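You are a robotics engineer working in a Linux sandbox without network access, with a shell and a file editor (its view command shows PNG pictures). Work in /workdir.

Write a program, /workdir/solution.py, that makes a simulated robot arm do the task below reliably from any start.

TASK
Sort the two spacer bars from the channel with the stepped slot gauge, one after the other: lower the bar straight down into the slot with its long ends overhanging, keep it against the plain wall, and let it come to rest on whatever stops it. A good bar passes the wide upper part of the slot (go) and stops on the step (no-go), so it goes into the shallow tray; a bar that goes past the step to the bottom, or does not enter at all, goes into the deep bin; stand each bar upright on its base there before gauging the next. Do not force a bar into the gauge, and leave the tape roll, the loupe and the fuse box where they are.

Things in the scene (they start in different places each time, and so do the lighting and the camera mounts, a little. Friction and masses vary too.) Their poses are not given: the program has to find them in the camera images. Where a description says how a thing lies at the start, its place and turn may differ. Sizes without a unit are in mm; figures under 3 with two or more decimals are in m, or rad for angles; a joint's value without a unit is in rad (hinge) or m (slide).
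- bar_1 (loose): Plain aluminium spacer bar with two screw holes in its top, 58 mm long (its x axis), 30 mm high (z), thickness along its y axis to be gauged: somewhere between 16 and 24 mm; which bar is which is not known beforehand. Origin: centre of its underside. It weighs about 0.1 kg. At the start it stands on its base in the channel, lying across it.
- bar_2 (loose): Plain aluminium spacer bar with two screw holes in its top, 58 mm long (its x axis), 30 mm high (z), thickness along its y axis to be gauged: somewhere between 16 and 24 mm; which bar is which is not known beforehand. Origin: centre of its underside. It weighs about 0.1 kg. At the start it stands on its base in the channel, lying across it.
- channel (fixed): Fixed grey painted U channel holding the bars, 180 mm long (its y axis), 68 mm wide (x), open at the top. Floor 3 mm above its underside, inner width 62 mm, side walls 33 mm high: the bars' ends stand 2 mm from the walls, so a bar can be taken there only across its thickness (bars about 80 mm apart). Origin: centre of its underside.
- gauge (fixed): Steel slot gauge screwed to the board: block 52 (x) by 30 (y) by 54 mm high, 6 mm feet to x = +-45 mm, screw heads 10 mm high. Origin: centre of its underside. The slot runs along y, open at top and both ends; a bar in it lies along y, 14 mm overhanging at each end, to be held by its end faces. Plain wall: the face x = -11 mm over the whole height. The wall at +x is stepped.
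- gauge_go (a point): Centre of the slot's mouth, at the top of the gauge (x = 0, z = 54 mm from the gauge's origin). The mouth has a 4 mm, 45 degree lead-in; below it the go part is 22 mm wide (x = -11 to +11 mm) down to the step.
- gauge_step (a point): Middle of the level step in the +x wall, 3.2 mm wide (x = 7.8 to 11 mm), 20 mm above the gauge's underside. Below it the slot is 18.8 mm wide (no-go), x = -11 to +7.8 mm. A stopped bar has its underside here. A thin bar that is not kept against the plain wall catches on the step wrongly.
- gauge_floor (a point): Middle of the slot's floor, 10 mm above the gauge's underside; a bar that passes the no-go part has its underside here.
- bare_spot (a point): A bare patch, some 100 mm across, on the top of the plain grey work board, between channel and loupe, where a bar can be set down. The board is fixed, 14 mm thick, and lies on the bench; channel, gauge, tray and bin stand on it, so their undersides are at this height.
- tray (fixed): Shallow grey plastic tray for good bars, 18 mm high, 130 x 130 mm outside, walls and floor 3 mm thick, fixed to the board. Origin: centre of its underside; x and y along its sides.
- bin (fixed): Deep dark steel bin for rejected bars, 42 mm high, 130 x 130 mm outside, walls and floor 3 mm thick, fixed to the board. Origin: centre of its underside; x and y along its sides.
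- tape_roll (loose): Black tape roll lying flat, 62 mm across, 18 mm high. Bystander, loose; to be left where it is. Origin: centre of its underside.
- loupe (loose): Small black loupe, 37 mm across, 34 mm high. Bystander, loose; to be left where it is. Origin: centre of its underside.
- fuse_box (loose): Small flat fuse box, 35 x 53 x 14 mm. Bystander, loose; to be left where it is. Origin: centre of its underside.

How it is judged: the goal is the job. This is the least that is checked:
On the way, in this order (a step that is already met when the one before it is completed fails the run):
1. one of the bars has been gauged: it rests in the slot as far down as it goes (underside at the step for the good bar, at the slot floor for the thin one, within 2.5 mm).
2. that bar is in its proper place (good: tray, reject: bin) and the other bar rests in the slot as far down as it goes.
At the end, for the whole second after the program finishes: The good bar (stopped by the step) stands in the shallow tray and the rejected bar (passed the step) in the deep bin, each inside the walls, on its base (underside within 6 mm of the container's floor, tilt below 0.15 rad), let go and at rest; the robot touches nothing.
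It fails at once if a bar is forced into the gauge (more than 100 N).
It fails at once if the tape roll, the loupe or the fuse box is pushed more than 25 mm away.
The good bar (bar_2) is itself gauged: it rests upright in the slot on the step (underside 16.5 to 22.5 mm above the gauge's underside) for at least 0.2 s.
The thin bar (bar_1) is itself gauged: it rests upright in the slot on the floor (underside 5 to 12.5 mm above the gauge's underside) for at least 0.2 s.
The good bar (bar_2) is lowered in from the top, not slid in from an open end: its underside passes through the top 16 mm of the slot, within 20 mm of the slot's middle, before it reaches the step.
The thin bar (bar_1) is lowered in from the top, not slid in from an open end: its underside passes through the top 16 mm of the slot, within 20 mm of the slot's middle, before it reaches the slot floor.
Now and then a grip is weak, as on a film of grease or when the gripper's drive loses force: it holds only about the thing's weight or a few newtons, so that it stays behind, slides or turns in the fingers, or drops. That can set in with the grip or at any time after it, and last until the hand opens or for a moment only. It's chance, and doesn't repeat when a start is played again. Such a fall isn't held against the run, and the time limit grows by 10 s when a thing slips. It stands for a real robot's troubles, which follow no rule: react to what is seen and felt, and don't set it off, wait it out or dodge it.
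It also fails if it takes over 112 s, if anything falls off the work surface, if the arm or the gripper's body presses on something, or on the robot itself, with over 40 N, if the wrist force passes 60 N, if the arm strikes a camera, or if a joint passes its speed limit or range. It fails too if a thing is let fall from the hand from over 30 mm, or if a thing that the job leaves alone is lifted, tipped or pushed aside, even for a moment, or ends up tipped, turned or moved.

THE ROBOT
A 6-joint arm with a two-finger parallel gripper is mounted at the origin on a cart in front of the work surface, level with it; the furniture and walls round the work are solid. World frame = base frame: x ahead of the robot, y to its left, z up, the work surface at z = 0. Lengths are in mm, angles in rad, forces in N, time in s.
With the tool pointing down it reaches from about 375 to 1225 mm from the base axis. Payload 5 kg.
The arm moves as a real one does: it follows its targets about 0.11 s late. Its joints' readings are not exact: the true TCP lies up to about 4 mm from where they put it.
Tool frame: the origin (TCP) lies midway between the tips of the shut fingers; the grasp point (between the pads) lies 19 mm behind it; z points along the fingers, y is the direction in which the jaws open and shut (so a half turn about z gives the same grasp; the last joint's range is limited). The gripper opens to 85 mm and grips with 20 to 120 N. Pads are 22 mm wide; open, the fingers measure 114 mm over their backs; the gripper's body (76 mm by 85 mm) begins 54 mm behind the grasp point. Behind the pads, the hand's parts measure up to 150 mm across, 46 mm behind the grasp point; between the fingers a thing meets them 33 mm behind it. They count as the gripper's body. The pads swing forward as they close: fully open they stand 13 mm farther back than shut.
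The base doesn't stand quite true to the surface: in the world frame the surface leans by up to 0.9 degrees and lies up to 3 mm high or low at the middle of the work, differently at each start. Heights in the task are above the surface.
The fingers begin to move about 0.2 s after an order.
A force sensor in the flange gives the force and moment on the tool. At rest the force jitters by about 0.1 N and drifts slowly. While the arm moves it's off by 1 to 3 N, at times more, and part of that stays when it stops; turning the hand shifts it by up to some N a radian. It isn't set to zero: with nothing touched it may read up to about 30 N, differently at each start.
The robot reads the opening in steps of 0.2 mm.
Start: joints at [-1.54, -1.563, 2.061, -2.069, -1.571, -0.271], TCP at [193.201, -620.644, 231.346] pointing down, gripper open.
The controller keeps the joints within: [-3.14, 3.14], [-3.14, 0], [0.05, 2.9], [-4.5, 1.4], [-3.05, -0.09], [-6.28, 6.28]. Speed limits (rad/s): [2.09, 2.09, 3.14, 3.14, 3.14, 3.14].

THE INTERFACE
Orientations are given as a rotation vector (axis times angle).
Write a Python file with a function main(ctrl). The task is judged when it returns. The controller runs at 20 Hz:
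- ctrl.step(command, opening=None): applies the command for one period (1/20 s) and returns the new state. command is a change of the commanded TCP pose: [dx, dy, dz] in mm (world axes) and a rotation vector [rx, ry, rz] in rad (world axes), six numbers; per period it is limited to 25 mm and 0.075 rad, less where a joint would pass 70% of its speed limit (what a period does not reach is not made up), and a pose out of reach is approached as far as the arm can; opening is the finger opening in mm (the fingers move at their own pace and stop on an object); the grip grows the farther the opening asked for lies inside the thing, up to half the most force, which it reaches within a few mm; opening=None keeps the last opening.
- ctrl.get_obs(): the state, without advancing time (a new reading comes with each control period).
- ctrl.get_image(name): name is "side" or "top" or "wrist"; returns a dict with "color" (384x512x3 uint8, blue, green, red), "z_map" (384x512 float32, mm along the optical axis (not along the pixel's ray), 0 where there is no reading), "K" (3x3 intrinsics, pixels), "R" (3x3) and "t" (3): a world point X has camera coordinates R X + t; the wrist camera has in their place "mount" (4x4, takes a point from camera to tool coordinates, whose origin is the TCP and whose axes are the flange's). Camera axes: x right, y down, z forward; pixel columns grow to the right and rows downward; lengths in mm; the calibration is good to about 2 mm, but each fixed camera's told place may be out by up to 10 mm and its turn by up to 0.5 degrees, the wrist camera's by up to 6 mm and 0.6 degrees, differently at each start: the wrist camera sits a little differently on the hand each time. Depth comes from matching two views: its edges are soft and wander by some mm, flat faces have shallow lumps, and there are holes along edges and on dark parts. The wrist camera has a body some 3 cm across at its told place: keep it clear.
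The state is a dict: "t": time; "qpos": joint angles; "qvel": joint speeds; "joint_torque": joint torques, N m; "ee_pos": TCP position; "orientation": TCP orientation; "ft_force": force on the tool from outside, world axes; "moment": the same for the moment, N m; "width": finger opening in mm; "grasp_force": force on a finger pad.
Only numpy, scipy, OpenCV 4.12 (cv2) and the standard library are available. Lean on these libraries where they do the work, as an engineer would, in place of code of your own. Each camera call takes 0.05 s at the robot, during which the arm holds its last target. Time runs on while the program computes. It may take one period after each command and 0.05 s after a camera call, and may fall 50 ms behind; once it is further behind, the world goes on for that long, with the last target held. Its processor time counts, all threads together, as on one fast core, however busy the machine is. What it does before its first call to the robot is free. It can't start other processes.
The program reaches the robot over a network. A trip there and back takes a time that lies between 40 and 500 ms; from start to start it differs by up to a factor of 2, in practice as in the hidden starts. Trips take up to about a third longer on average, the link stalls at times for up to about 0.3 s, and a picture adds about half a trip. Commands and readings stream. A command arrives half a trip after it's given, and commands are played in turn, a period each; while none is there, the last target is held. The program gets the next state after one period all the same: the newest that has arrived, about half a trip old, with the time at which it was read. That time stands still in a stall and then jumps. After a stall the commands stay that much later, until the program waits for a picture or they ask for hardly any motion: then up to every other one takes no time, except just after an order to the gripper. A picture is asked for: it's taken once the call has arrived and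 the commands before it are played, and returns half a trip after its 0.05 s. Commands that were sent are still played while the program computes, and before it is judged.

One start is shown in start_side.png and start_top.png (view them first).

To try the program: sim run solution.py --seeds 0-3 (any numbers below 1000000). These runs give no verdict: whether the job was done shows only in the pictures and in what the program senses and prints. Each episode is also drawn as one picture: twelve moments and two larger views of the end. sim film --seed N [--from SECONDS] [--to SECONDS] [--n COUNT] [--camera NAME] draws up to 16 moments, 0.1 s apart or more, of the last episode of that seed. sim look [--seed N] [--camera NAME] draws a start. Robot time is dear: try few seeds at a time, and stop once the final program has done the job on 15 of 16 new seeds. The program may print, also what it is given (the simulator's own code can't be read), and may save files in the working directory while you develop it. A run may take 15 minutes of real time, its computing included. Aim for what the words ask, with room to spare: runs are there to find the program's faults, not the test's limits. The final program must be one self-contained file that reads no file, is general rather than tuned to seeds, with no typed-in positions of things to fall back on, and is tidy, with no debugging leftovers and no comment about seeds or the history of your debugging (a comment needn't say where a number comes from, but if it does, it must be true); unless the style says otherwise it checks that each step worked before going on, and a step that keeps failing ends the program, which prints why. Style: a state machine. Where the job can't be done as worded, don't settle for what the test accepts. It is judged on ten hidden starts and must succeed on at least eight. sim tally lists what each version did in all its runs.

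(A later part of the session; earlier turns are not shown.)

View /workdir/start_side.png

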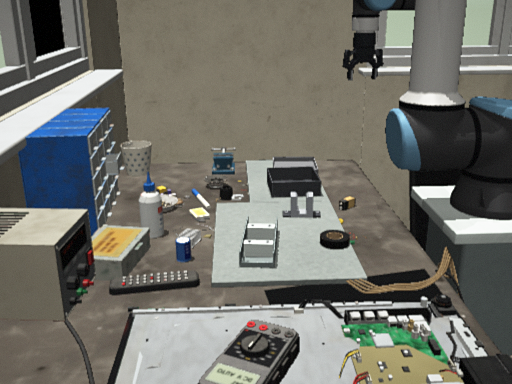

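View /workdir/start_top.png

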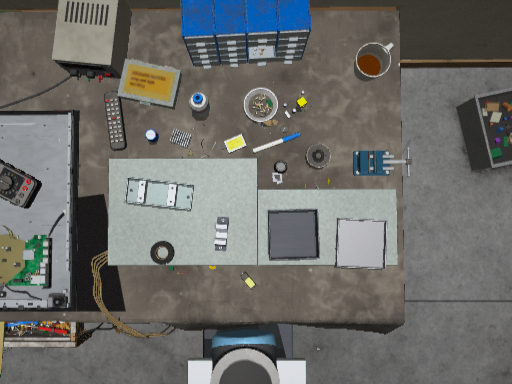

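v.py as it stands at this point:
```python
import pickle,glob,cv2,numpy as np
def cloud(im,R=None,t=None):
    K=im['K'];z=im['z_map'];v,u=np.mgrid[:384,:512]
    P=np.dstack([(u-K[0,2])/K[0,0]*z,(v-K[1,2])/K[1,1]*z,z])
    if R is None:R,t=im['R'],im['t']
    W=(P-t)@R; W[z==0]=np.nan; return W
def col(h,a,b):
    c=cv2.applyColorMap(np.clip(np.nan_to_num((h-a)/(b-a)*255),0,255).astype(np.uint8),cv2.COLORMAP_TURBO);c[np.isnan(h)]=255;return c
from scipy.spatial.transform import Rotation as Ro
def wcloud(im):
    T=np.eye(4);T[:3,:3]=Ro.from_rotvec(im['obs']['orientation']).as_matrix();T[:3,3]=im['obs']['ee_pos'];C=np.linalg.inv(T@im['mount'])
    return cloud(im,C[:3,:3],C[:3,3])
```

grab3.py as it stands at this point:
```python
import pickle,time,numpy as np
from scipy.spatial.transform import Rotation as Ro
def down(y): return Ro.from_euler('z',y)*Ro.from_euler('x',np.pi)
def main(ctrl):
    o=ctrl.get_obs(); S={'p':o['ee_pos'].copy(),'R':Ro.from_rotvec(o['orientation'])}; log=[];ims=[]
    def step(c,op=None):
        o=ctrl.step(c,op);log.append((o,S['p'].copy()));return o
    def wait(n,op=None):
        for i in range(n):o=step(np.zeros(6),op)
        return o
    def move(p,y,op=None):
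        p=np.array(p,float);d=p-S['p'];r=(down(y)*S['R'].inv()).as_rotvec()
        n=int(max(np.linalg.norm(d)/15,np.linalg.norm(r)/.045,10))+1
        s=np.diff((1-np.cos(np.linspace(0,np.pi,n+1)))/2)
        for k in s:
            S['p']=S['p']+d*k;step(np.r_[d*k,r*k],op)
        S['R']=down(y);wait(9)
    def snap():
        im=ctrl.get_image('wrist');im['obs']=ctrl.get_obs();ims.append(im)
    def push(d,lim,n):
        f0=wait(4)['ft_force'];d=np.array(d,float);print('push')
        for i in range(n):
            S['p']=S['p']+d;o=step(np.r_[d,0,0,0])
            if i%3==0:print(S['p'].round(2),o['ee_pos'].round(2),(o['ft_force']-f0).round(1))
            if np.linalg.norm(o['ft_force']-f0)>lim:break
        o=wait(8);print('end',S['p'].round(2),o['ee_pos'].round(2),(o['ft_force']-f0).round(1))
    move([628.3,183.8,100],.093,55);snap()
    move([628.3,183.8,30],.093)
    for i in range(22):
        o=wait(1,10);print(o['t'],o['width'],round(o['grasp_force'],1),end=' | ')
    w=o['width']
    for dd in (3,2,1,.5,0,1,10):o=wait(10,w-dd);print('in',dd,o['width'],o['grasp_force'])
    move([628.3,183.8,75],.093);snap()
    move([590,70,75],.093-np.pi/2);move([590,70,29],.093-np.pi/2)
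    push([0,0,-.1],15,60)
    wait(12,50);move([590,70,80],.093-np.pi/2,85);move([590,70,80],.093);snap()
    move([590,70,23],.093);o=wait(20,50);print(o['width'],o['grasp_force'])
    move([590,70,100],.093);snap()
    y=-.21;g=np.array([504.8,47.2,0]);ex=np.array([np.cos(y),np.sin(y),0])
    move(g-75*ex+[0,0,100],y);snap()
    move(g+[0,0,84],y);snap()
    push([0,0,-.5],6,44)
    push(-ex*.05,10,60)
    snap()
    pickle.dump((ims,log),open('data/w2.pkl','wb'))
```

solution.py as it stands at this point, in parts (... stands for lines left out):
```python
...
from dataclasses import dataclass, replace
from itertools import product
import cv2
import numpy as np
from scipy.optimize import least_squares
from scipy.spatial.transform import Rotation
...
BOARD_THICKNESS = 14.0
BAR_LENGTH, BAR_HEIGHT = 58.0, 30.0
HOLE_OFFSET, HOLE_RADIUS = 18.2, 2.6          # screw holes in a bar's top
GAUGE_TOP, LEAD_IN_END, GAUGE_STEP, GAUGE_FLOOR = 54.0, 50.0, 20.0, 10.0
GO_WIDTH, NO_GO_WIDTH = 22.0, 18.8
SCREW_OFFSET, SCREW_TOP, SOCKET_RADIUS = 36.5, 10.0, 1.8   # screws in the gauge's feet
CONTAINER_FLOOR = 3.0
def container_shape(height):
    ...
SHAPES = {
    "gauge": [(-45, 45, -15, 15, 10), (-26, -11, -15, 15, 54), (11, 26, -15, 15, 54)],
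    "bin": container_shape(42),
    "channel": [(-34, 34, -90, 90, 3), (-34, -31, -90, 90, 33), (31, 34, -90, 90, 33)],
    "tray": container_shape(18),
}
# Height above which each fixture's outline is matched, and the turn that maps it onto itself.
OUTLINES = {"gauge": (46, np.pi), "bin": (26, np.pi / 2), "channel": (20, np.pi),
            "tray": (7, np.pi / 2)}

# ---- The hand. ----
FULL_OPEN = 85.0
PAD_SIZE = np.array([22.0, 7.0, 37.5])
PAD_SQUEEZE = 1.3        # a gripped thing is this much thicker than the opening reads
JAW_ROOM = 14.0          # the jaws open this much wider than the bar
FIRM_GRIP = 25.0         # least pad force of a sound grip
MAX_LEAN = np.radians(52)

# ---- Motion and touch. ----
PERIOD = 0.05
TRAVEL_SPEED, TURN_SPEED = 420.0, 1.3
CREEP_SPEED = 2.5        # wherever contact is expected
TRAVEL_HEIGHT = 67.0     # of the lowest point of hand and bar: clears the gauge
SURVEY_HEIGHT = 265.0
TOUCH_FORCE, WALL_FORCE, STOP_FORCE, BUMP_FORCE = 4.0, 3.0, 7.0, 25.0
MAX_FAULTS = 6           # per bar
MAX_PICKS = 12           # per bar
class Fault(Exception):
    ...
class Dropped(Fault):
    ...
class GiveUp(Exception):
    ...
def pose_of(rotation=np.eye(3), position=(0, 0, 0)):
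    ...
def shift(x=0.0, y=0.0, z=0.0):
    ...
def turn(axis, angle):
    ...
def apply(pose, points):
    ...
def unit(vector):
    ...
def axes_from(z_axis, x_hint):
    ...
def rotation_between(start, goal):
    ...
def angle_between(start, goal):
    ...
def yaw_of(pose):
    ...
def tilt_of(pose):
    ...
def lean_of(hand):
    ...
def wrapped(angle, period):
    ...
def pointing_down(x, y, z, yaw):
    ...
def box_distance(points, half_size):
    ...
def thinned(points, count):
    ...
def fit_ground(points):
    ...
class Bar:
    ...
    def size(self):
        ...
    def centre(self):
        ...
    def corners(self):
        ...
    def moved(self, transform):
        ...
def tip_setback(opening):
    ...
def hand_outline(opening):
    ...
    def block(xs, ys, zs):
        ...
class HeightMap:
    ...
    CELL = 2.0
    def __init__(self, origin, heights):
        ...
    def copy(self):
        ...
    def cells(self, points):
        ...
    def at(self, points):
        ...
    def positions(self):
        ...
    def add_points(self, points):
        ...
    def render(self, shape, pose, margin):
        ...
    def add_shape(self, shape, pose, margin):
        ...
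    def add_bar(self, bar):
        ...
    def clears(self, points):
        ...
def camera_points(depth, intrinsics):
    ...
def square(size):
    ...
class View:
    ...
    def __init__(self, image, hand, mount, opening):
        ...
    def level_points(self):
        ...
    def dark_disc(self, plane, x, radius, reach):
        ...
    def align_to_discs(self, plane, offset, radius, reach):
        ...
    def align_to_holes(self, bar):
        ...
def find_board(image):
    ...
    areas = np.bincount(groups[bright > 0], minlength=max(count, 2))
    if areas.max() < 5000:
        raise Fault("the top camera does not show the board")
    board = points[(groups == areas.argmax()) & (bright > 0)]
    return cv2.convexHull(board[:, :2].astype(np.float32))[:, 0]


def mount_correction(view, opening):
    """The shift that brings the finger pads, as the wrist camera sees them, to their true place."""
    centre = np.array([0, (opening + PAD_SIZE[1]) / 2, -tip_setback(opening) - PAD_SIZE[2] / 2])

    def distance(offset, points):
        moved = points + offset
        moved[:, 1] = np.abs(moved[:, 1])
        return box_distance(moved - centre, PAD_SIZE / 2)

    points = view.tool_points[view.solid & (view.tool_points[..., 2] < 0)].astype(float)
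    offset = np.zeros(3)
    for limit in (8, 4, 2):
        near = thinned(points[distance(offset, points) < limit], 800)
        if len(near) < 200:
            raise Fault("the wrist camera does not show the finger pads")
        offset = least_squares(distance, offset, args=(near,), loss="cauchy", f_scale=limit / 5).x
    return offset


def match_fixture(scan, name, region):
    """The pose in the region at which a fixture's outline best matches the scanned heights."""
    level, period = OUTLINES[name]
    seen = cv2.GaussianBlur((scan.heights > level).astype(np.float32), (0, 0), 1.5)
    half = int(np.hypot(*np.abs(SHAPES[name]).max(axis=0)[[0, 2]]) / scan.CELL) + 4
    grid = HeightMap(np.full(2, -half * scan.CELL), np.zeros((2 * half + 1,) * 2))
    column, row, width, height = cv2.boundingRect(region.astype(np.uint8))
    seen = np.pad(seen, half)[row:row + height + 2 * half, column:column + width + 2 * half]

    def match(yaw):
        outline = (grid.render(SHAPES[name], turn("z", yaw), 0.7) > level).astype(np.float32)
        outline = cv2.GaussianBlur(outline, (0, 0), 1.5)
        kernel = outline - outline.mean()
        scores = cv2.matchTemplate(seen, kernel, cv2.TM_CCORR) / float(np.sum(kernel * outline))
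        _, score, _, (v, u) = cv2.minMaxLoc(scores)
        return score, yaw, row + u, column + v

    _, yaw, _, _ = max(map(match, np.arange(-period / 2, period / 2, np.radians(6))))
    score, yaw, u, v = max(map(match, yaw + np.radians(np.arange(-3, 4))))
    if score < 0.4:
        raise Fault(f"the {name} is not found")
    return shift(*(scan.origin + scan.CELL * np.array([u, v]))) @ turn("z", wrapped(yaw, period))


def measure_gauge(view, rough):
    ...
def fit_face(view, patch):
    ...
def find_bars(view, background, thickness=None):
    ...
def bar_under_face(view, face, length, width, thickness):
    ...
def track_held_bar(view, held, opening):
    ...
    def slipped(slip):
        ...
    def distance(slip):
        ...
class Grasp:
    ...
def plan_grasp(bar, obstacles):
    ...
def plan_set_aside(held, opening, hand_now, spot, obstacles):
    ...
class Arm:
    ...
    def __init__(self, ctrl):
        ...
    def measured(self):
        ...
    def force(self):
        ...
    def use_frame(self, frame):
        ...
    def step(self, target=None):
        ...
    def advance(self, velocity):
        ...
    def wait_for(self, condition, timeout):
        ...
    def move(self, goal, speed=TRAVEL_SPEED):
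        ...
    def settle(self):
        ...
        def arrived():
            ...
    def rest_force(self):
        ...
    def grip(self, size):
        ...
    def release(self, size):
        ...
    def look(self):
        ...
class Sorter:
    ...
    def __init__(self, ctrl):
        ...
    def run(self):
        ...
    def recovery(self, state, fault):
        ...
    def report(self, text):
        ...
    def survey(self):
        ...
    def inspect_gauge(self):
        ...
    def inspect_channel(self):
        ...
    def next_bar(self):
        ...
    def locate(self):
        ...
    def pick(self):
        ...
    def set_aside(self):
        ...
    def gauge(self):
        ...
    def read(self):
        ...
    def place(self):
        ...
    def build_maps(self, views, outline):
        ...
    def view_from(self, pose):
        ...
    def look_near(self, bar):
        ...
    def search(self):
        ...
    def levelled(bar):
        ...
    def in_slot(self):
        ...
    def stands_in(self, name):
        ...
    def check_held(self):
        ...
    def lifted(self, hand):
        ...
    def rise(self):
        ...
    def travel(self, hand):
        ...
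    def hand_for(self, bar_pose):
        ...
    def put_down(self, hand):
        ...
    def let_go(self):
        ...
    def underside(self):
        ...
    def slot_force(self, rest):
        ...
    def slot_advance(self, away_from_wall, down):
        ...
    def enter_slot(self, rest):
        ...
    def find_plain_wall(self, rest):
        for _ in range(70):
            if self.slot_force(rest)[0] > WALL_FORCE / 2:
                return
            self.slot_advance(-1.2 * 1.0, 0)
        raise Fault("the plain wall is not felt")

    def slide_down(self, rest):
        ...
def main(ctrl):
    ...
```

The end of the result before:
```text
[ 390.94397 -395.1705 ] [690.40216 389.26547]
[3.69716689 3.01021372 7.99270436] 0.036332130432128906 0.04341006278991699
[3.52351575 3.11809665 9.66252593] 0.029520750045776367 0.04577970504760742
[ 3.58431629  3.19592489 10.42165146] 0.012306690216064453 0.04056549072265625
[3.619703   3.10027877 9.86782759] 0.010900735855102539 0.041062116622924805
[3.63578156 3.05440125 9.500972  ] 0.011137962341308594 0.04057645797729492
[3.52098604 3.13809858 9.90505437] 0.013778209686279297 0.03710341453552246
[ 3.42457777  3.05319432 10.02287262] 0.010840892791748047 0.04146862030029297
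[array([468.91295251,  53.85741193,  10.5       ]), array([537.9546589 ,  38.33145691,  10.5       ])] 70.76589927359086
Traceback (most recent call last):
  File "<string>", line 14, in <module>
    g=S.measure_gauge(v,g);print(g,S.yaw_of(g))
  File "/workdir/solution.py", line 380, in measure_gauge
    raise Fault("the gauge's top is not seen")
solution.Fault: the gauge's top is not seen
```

```bash
cd /workdir; cat >> v.py <<'E'
import solution as S,time
def V(im,sh=np.zeros(3),z0=16):return S.View(im,S.pose_of(Ro.from_rotvec(im['obs']['orientation']).as_matrix(),im['obs']['ee_pos']-[0,0,z0]),S.shift(*sh)@im['mount'],im['obs']['width'])
E
python3 -c "
from v import *
ims,_=pickle.load(open('data/w1.pkl','rb'))
v=V(ims[0],np.array([3.5,3,0]));N=v.normals@v.hand[:3,:3];P=v.tool_points
s=np.s_[250:384]
n=((N+1)*127).clip(0,255).astype(np.uint8);n[~v.solid]=0
cv2.imwrite('m.png',cv2.resize(np.vstack([ims[0]['color'][s]*2,n[s],col(P[...,2],-70,-10)[s]]),None,fx=3,fy=3,interpolation=0))
for im in ims[:7]:
  v=V(im,np.array([3.5,3,0]));N=v.normals@v.hand[:3,:3];P=v.tool_points;x,y,z=np.moveaxis(P,-1,0)
  for sg in(-1,1):
    m=v.solid&(N[...,2]<-.8)&(abs(x)<11)&(abs(sg*y-45.5)<3)&(z<-35)&(z>-65)
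    m2=v.solid&(abs(x)<9)&(abs(sg*y-42.7)<1)&(z<0)
    print(m.sum(),np.percentile(z[m],[20,50,80]).round(1) if m.any() else 0,m2.sum(),np.percentile(z[m2],[5,95]).round(1) if m2.any() else 0,end=' | ')
  print()
"
```

View /workdir/m.png

```text
212 [-51.1 -50.9 -50.7] 2546 [-50.7 -20.3] | 39 [-51.  -50.9 -50.6] 169 [-50.8 -22.2] | 
222 [-51.1 -50.9 -50.7] 1808 [-50.5 -21. ] | 37 [-50.9 -50.7 -50.6] 201 [-50.8 -24. ] | 
228 [-51.2 -50.9 -50.6] 865 [-51.  -20.2] | 51 [-50.9 -50.8 -50.6] 167 [-50.8 -23. ] | 
242 [-51.1 -50.9 -50.7] 960 [-51.  -19.6] | 41 [-51.  -50.7 -50.5] 182 [-51. -27.] | 
207 [-51.1 -51.  -50.8] 1546 [-50.8 -21.6] | 43 [-51.  -50.8 -50.7] 160 [-50.9 -23.7] | 
168 [-51.1 -50.9 -50.7] 1105 [-50.9 -20.2] | 34 [-50.8 -50.7 -50.6] 178 [-50.6 -21.9] | 
195 [-51.1 -50.9 -50.7] 1422 [-50.8 -20.5] | 41 [-51.  -50.8 -50.7] 160 [-50.7 -23.1] |
```

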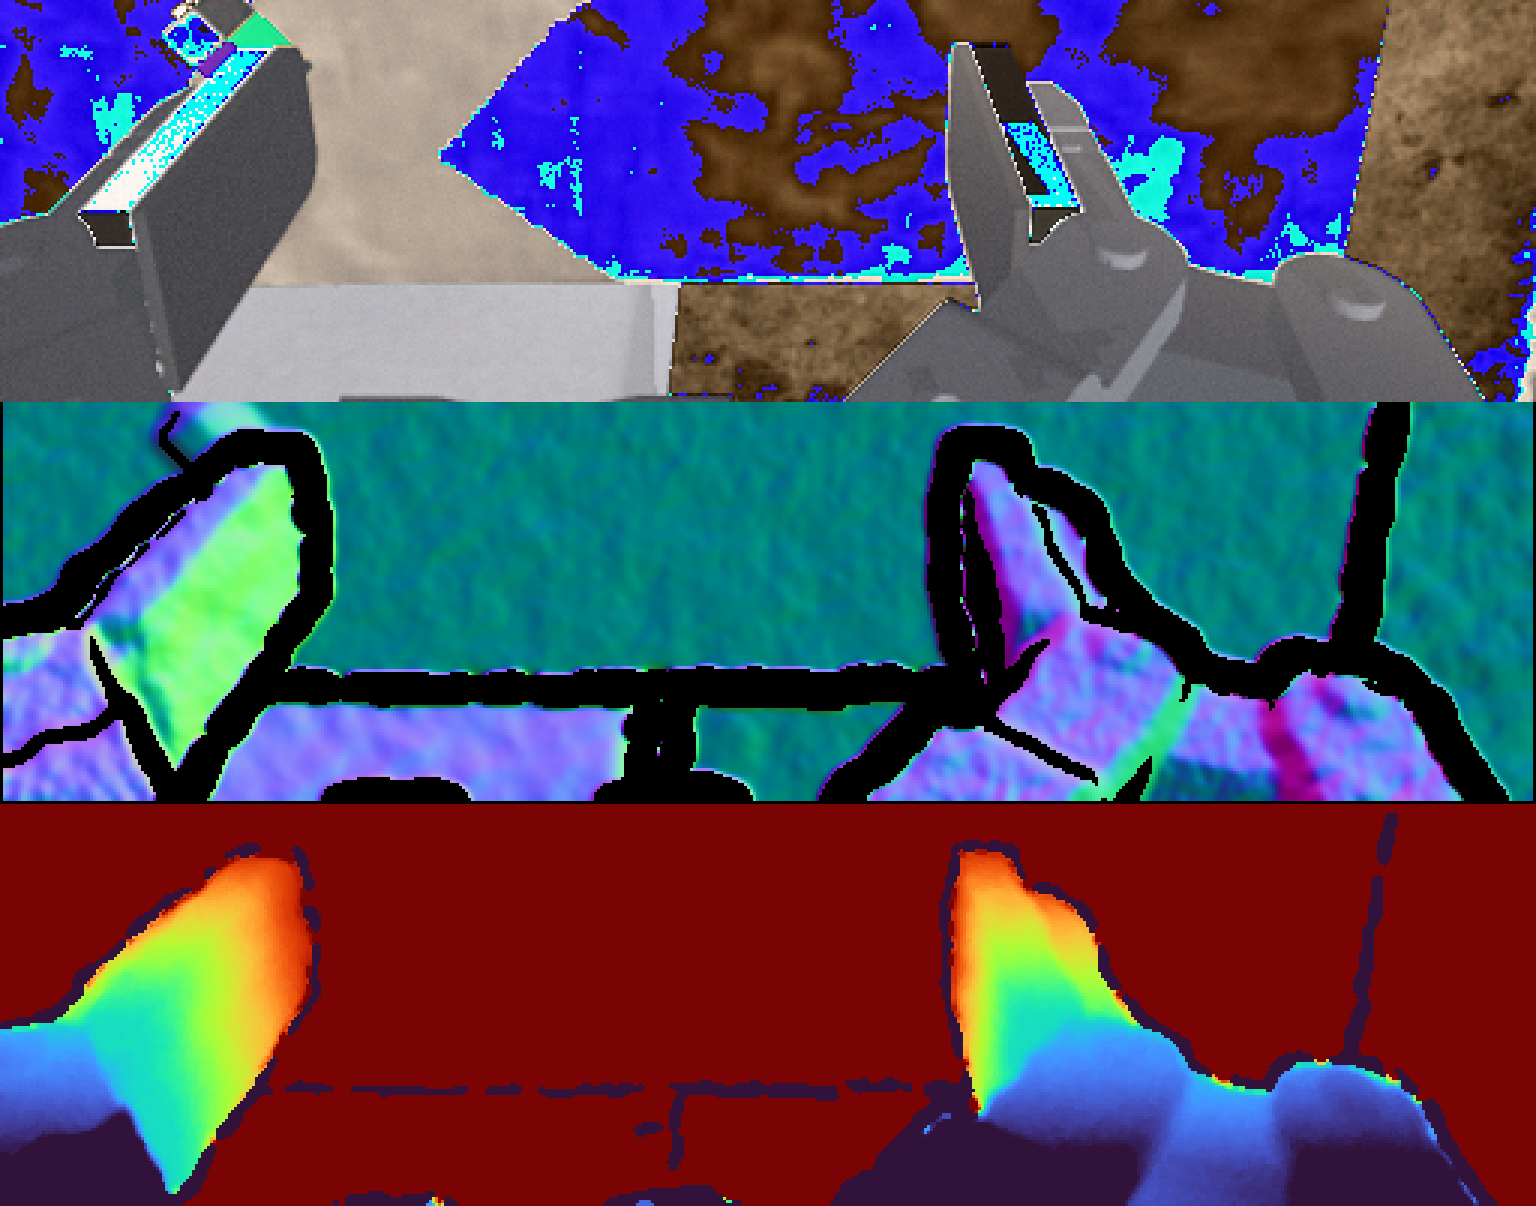

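```bash
cd /workdir; python3 - <<'E'
import re
s=open('solution.py').read()
a=s.index('def mount_correction');b=s.index('def match_fixture')
s=s[:a]+'''def mount_correction(view, opening):
    """The shift that brings the finger pads, as the wrist camera sees them, to their true place."""
    near = view.solid & (view.tool_points[..., 2] < 0)
    x, y, z = view.tool_points[near].T
    normals = view.normals[near] @ view.hand[:3, :3]
    pad_back = -tip_setback(opening) - PAD_LENGTH

    def misplacement(values, face, true_value):
        face = face & (np.abs(values - true_value) < 9)
        if face.sum() < 15:
            raise Fault("the wrist camera does not show the finger pads")
        return true_value - np.median(values[face])

    along_pad = np.abs(z - pad_back - PAD_LENGTH / 2) < 10
    dy = misplacement(y, along_pad & (normals[:, 1] > 0.85), -opening / 2)
    in_pad = np.abs(np.abs(y + dy) - opening / 2 - 3) < 3
    dx = misplacement(x, along_pad & in_pad & (normals[:, 0] > 0.85), PAD_WIDTH / 2)
    dz = misplacement(z, in_pad & (np.abs(x + dx) < PAD_WIDTH / 2) & (normals[:, 2] < -0.8), pad_back)
    return np.array([dx, dy, dz])


'''+s[b:]
s=s.replace("PAD_SIZE = np.array([22.0, 7.0, 37.5])","PAD_WIDTH, PAD_LENGTH = 22.0, 37.5").replace("-1.2 * 1.0","-1.2")
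open('solution.py','w').write(s)
E
cat > t1.py <<'E'
from v import *
ims,_=pickle.load(open('data/w1.pkl','rb'))
for im in ims[:7]:
    v=V(im);sh=S.mount_correction(v,im['obs']['width']);print(sh)
i2,_=pickle.load(open('data/w2.pkl','rb'))
v=V(i2[4],sh)
g=S.shift(504,47)@S.turn('z',-.2)
a=[v.dark_disc(g@S.shift(z=10.5),x,1.8,7) for x in(-36.5,36.5)];print(a,np.linalg.norm(a[0]-a[1]))
g=S.measure_gauge(v,g);print(g,S.yaw_of(g))
bg=S.HeightMap(np.array([300,-100]),np.zeros((300,300),'f'))
v=V(i2[2],sh);t=time.time()
for b in S.find_bars(v,bg):
  print(b.centre,b.thickness,S.tilt_of(b.pose),time.time()-t)
  a=[v.dark_disc(b.pose@S.shift(z=15),x,2.6,5) for x in(-18,18)]
  if a[0] is not None and a[1] is not None:print(np.linalg.norm(a[0]-a[1]))
for i,rot in((1,0),(3,np.pi/2),(5,np.pi/2),(6,np.pi/2)):
  v=V(i2[i],sh);t=time.time();h=S.Bar(S.shift(z=-5)@S.turn('z',rot)@S.turn('x',np.pi),20.4)
  b=S.track_held_bar(v,h,i2[i]['obs']['width']);print(b.centre,S.rotation_between(h.pose,b.pose),time.time()-t)
  b=v.align_to_holes(b.moved(v.hand)).moved(np.linalg.inv(v.hand));print('  holes',b.centre,S.rotation_between(h.pose,b.pose))
E
python3 t1.py
```

```text
[3.76706409 3.02767944 0.39302826]
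[3.73652172 3.10254288 0.38853073]
[3.75372934 3.34211349 0.42642593]
[3.81386137 3.083004   0.39205933]
[3.79493332 2.99868011 0.42392349]
[3.70978546 3.1918869  0.33834076]
[3.7185483  3.07657623 0.3858223 ]
[array([467.64152197,  55.13548251,  10.5       ]), array([539.8187774 ,  38.71883552,  10.5       ])] 74.02068967525231
[[ 9.75113336e-01  2.21706973e-01  0.00000000e+00  5.03852658e+02]
 [-2.21706973e-01  9.75113336e-01  0.00000000e+00  4.69023253e+01]
 [ 0.00000000e+00  0.00000000e+00  1.00000000e+00  1.43379211e-01]
 [ 0.00000000e+00  0.00000000e+00  0.00000000e+00  1.00000000e+00]] -0.22356466083435894
[591.06573645  68.84251558  14.32659485] 20.92620277404785 0.017202570576981702 0.010710000991821289
36.00086804509024
[524.49860067  45.10367631  25.30188658] 16.0 1.5796188758500016 0.0113677978515625
[ 0.74005765  0.         -2.57721372] [ 1.53985652e-33 -1.11669395e-02 -1.25537290e-35] 0.007302761077880859
  holes [ 0.61506545  0.25       -2.57860956] [-1.08598071e-18 -1.11669395e-02  1.43406944e-16]
[ 0.9218245   0.         -6.78739301] [ 1.12646821e-34 -1.78264206e-02  2.42373553e-34] 0.007470846176147461
  holes [ 0.79684436  0.25       -6.7896212 ] [ 6.12161410e-05 -1.78263505e-02 -6.86784200e-03]
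[ 0.90046341  0.         -6.80528128] [-7.93364484e-35 -1.50588391e-02  2.04744656e-34] 0.006746768951416016
  holes [ 0.90046341  0.25       -6.80528128] [-5.82643206e-18 -1.50588391e-02  8.41022629e-16]
Traceback (most recent call last):
  File "/workdir/t1.py", line 18, in <module>
    b=S.track_held_bar(v,h,i2[i]['obs']['width']);print(b.centre,S.rotation_between(h.pose,b.pose),time.time()-t)
                                                        ^^^^^^^^
AttributeError: 'NoneType' object has no attribute 'centre'
```

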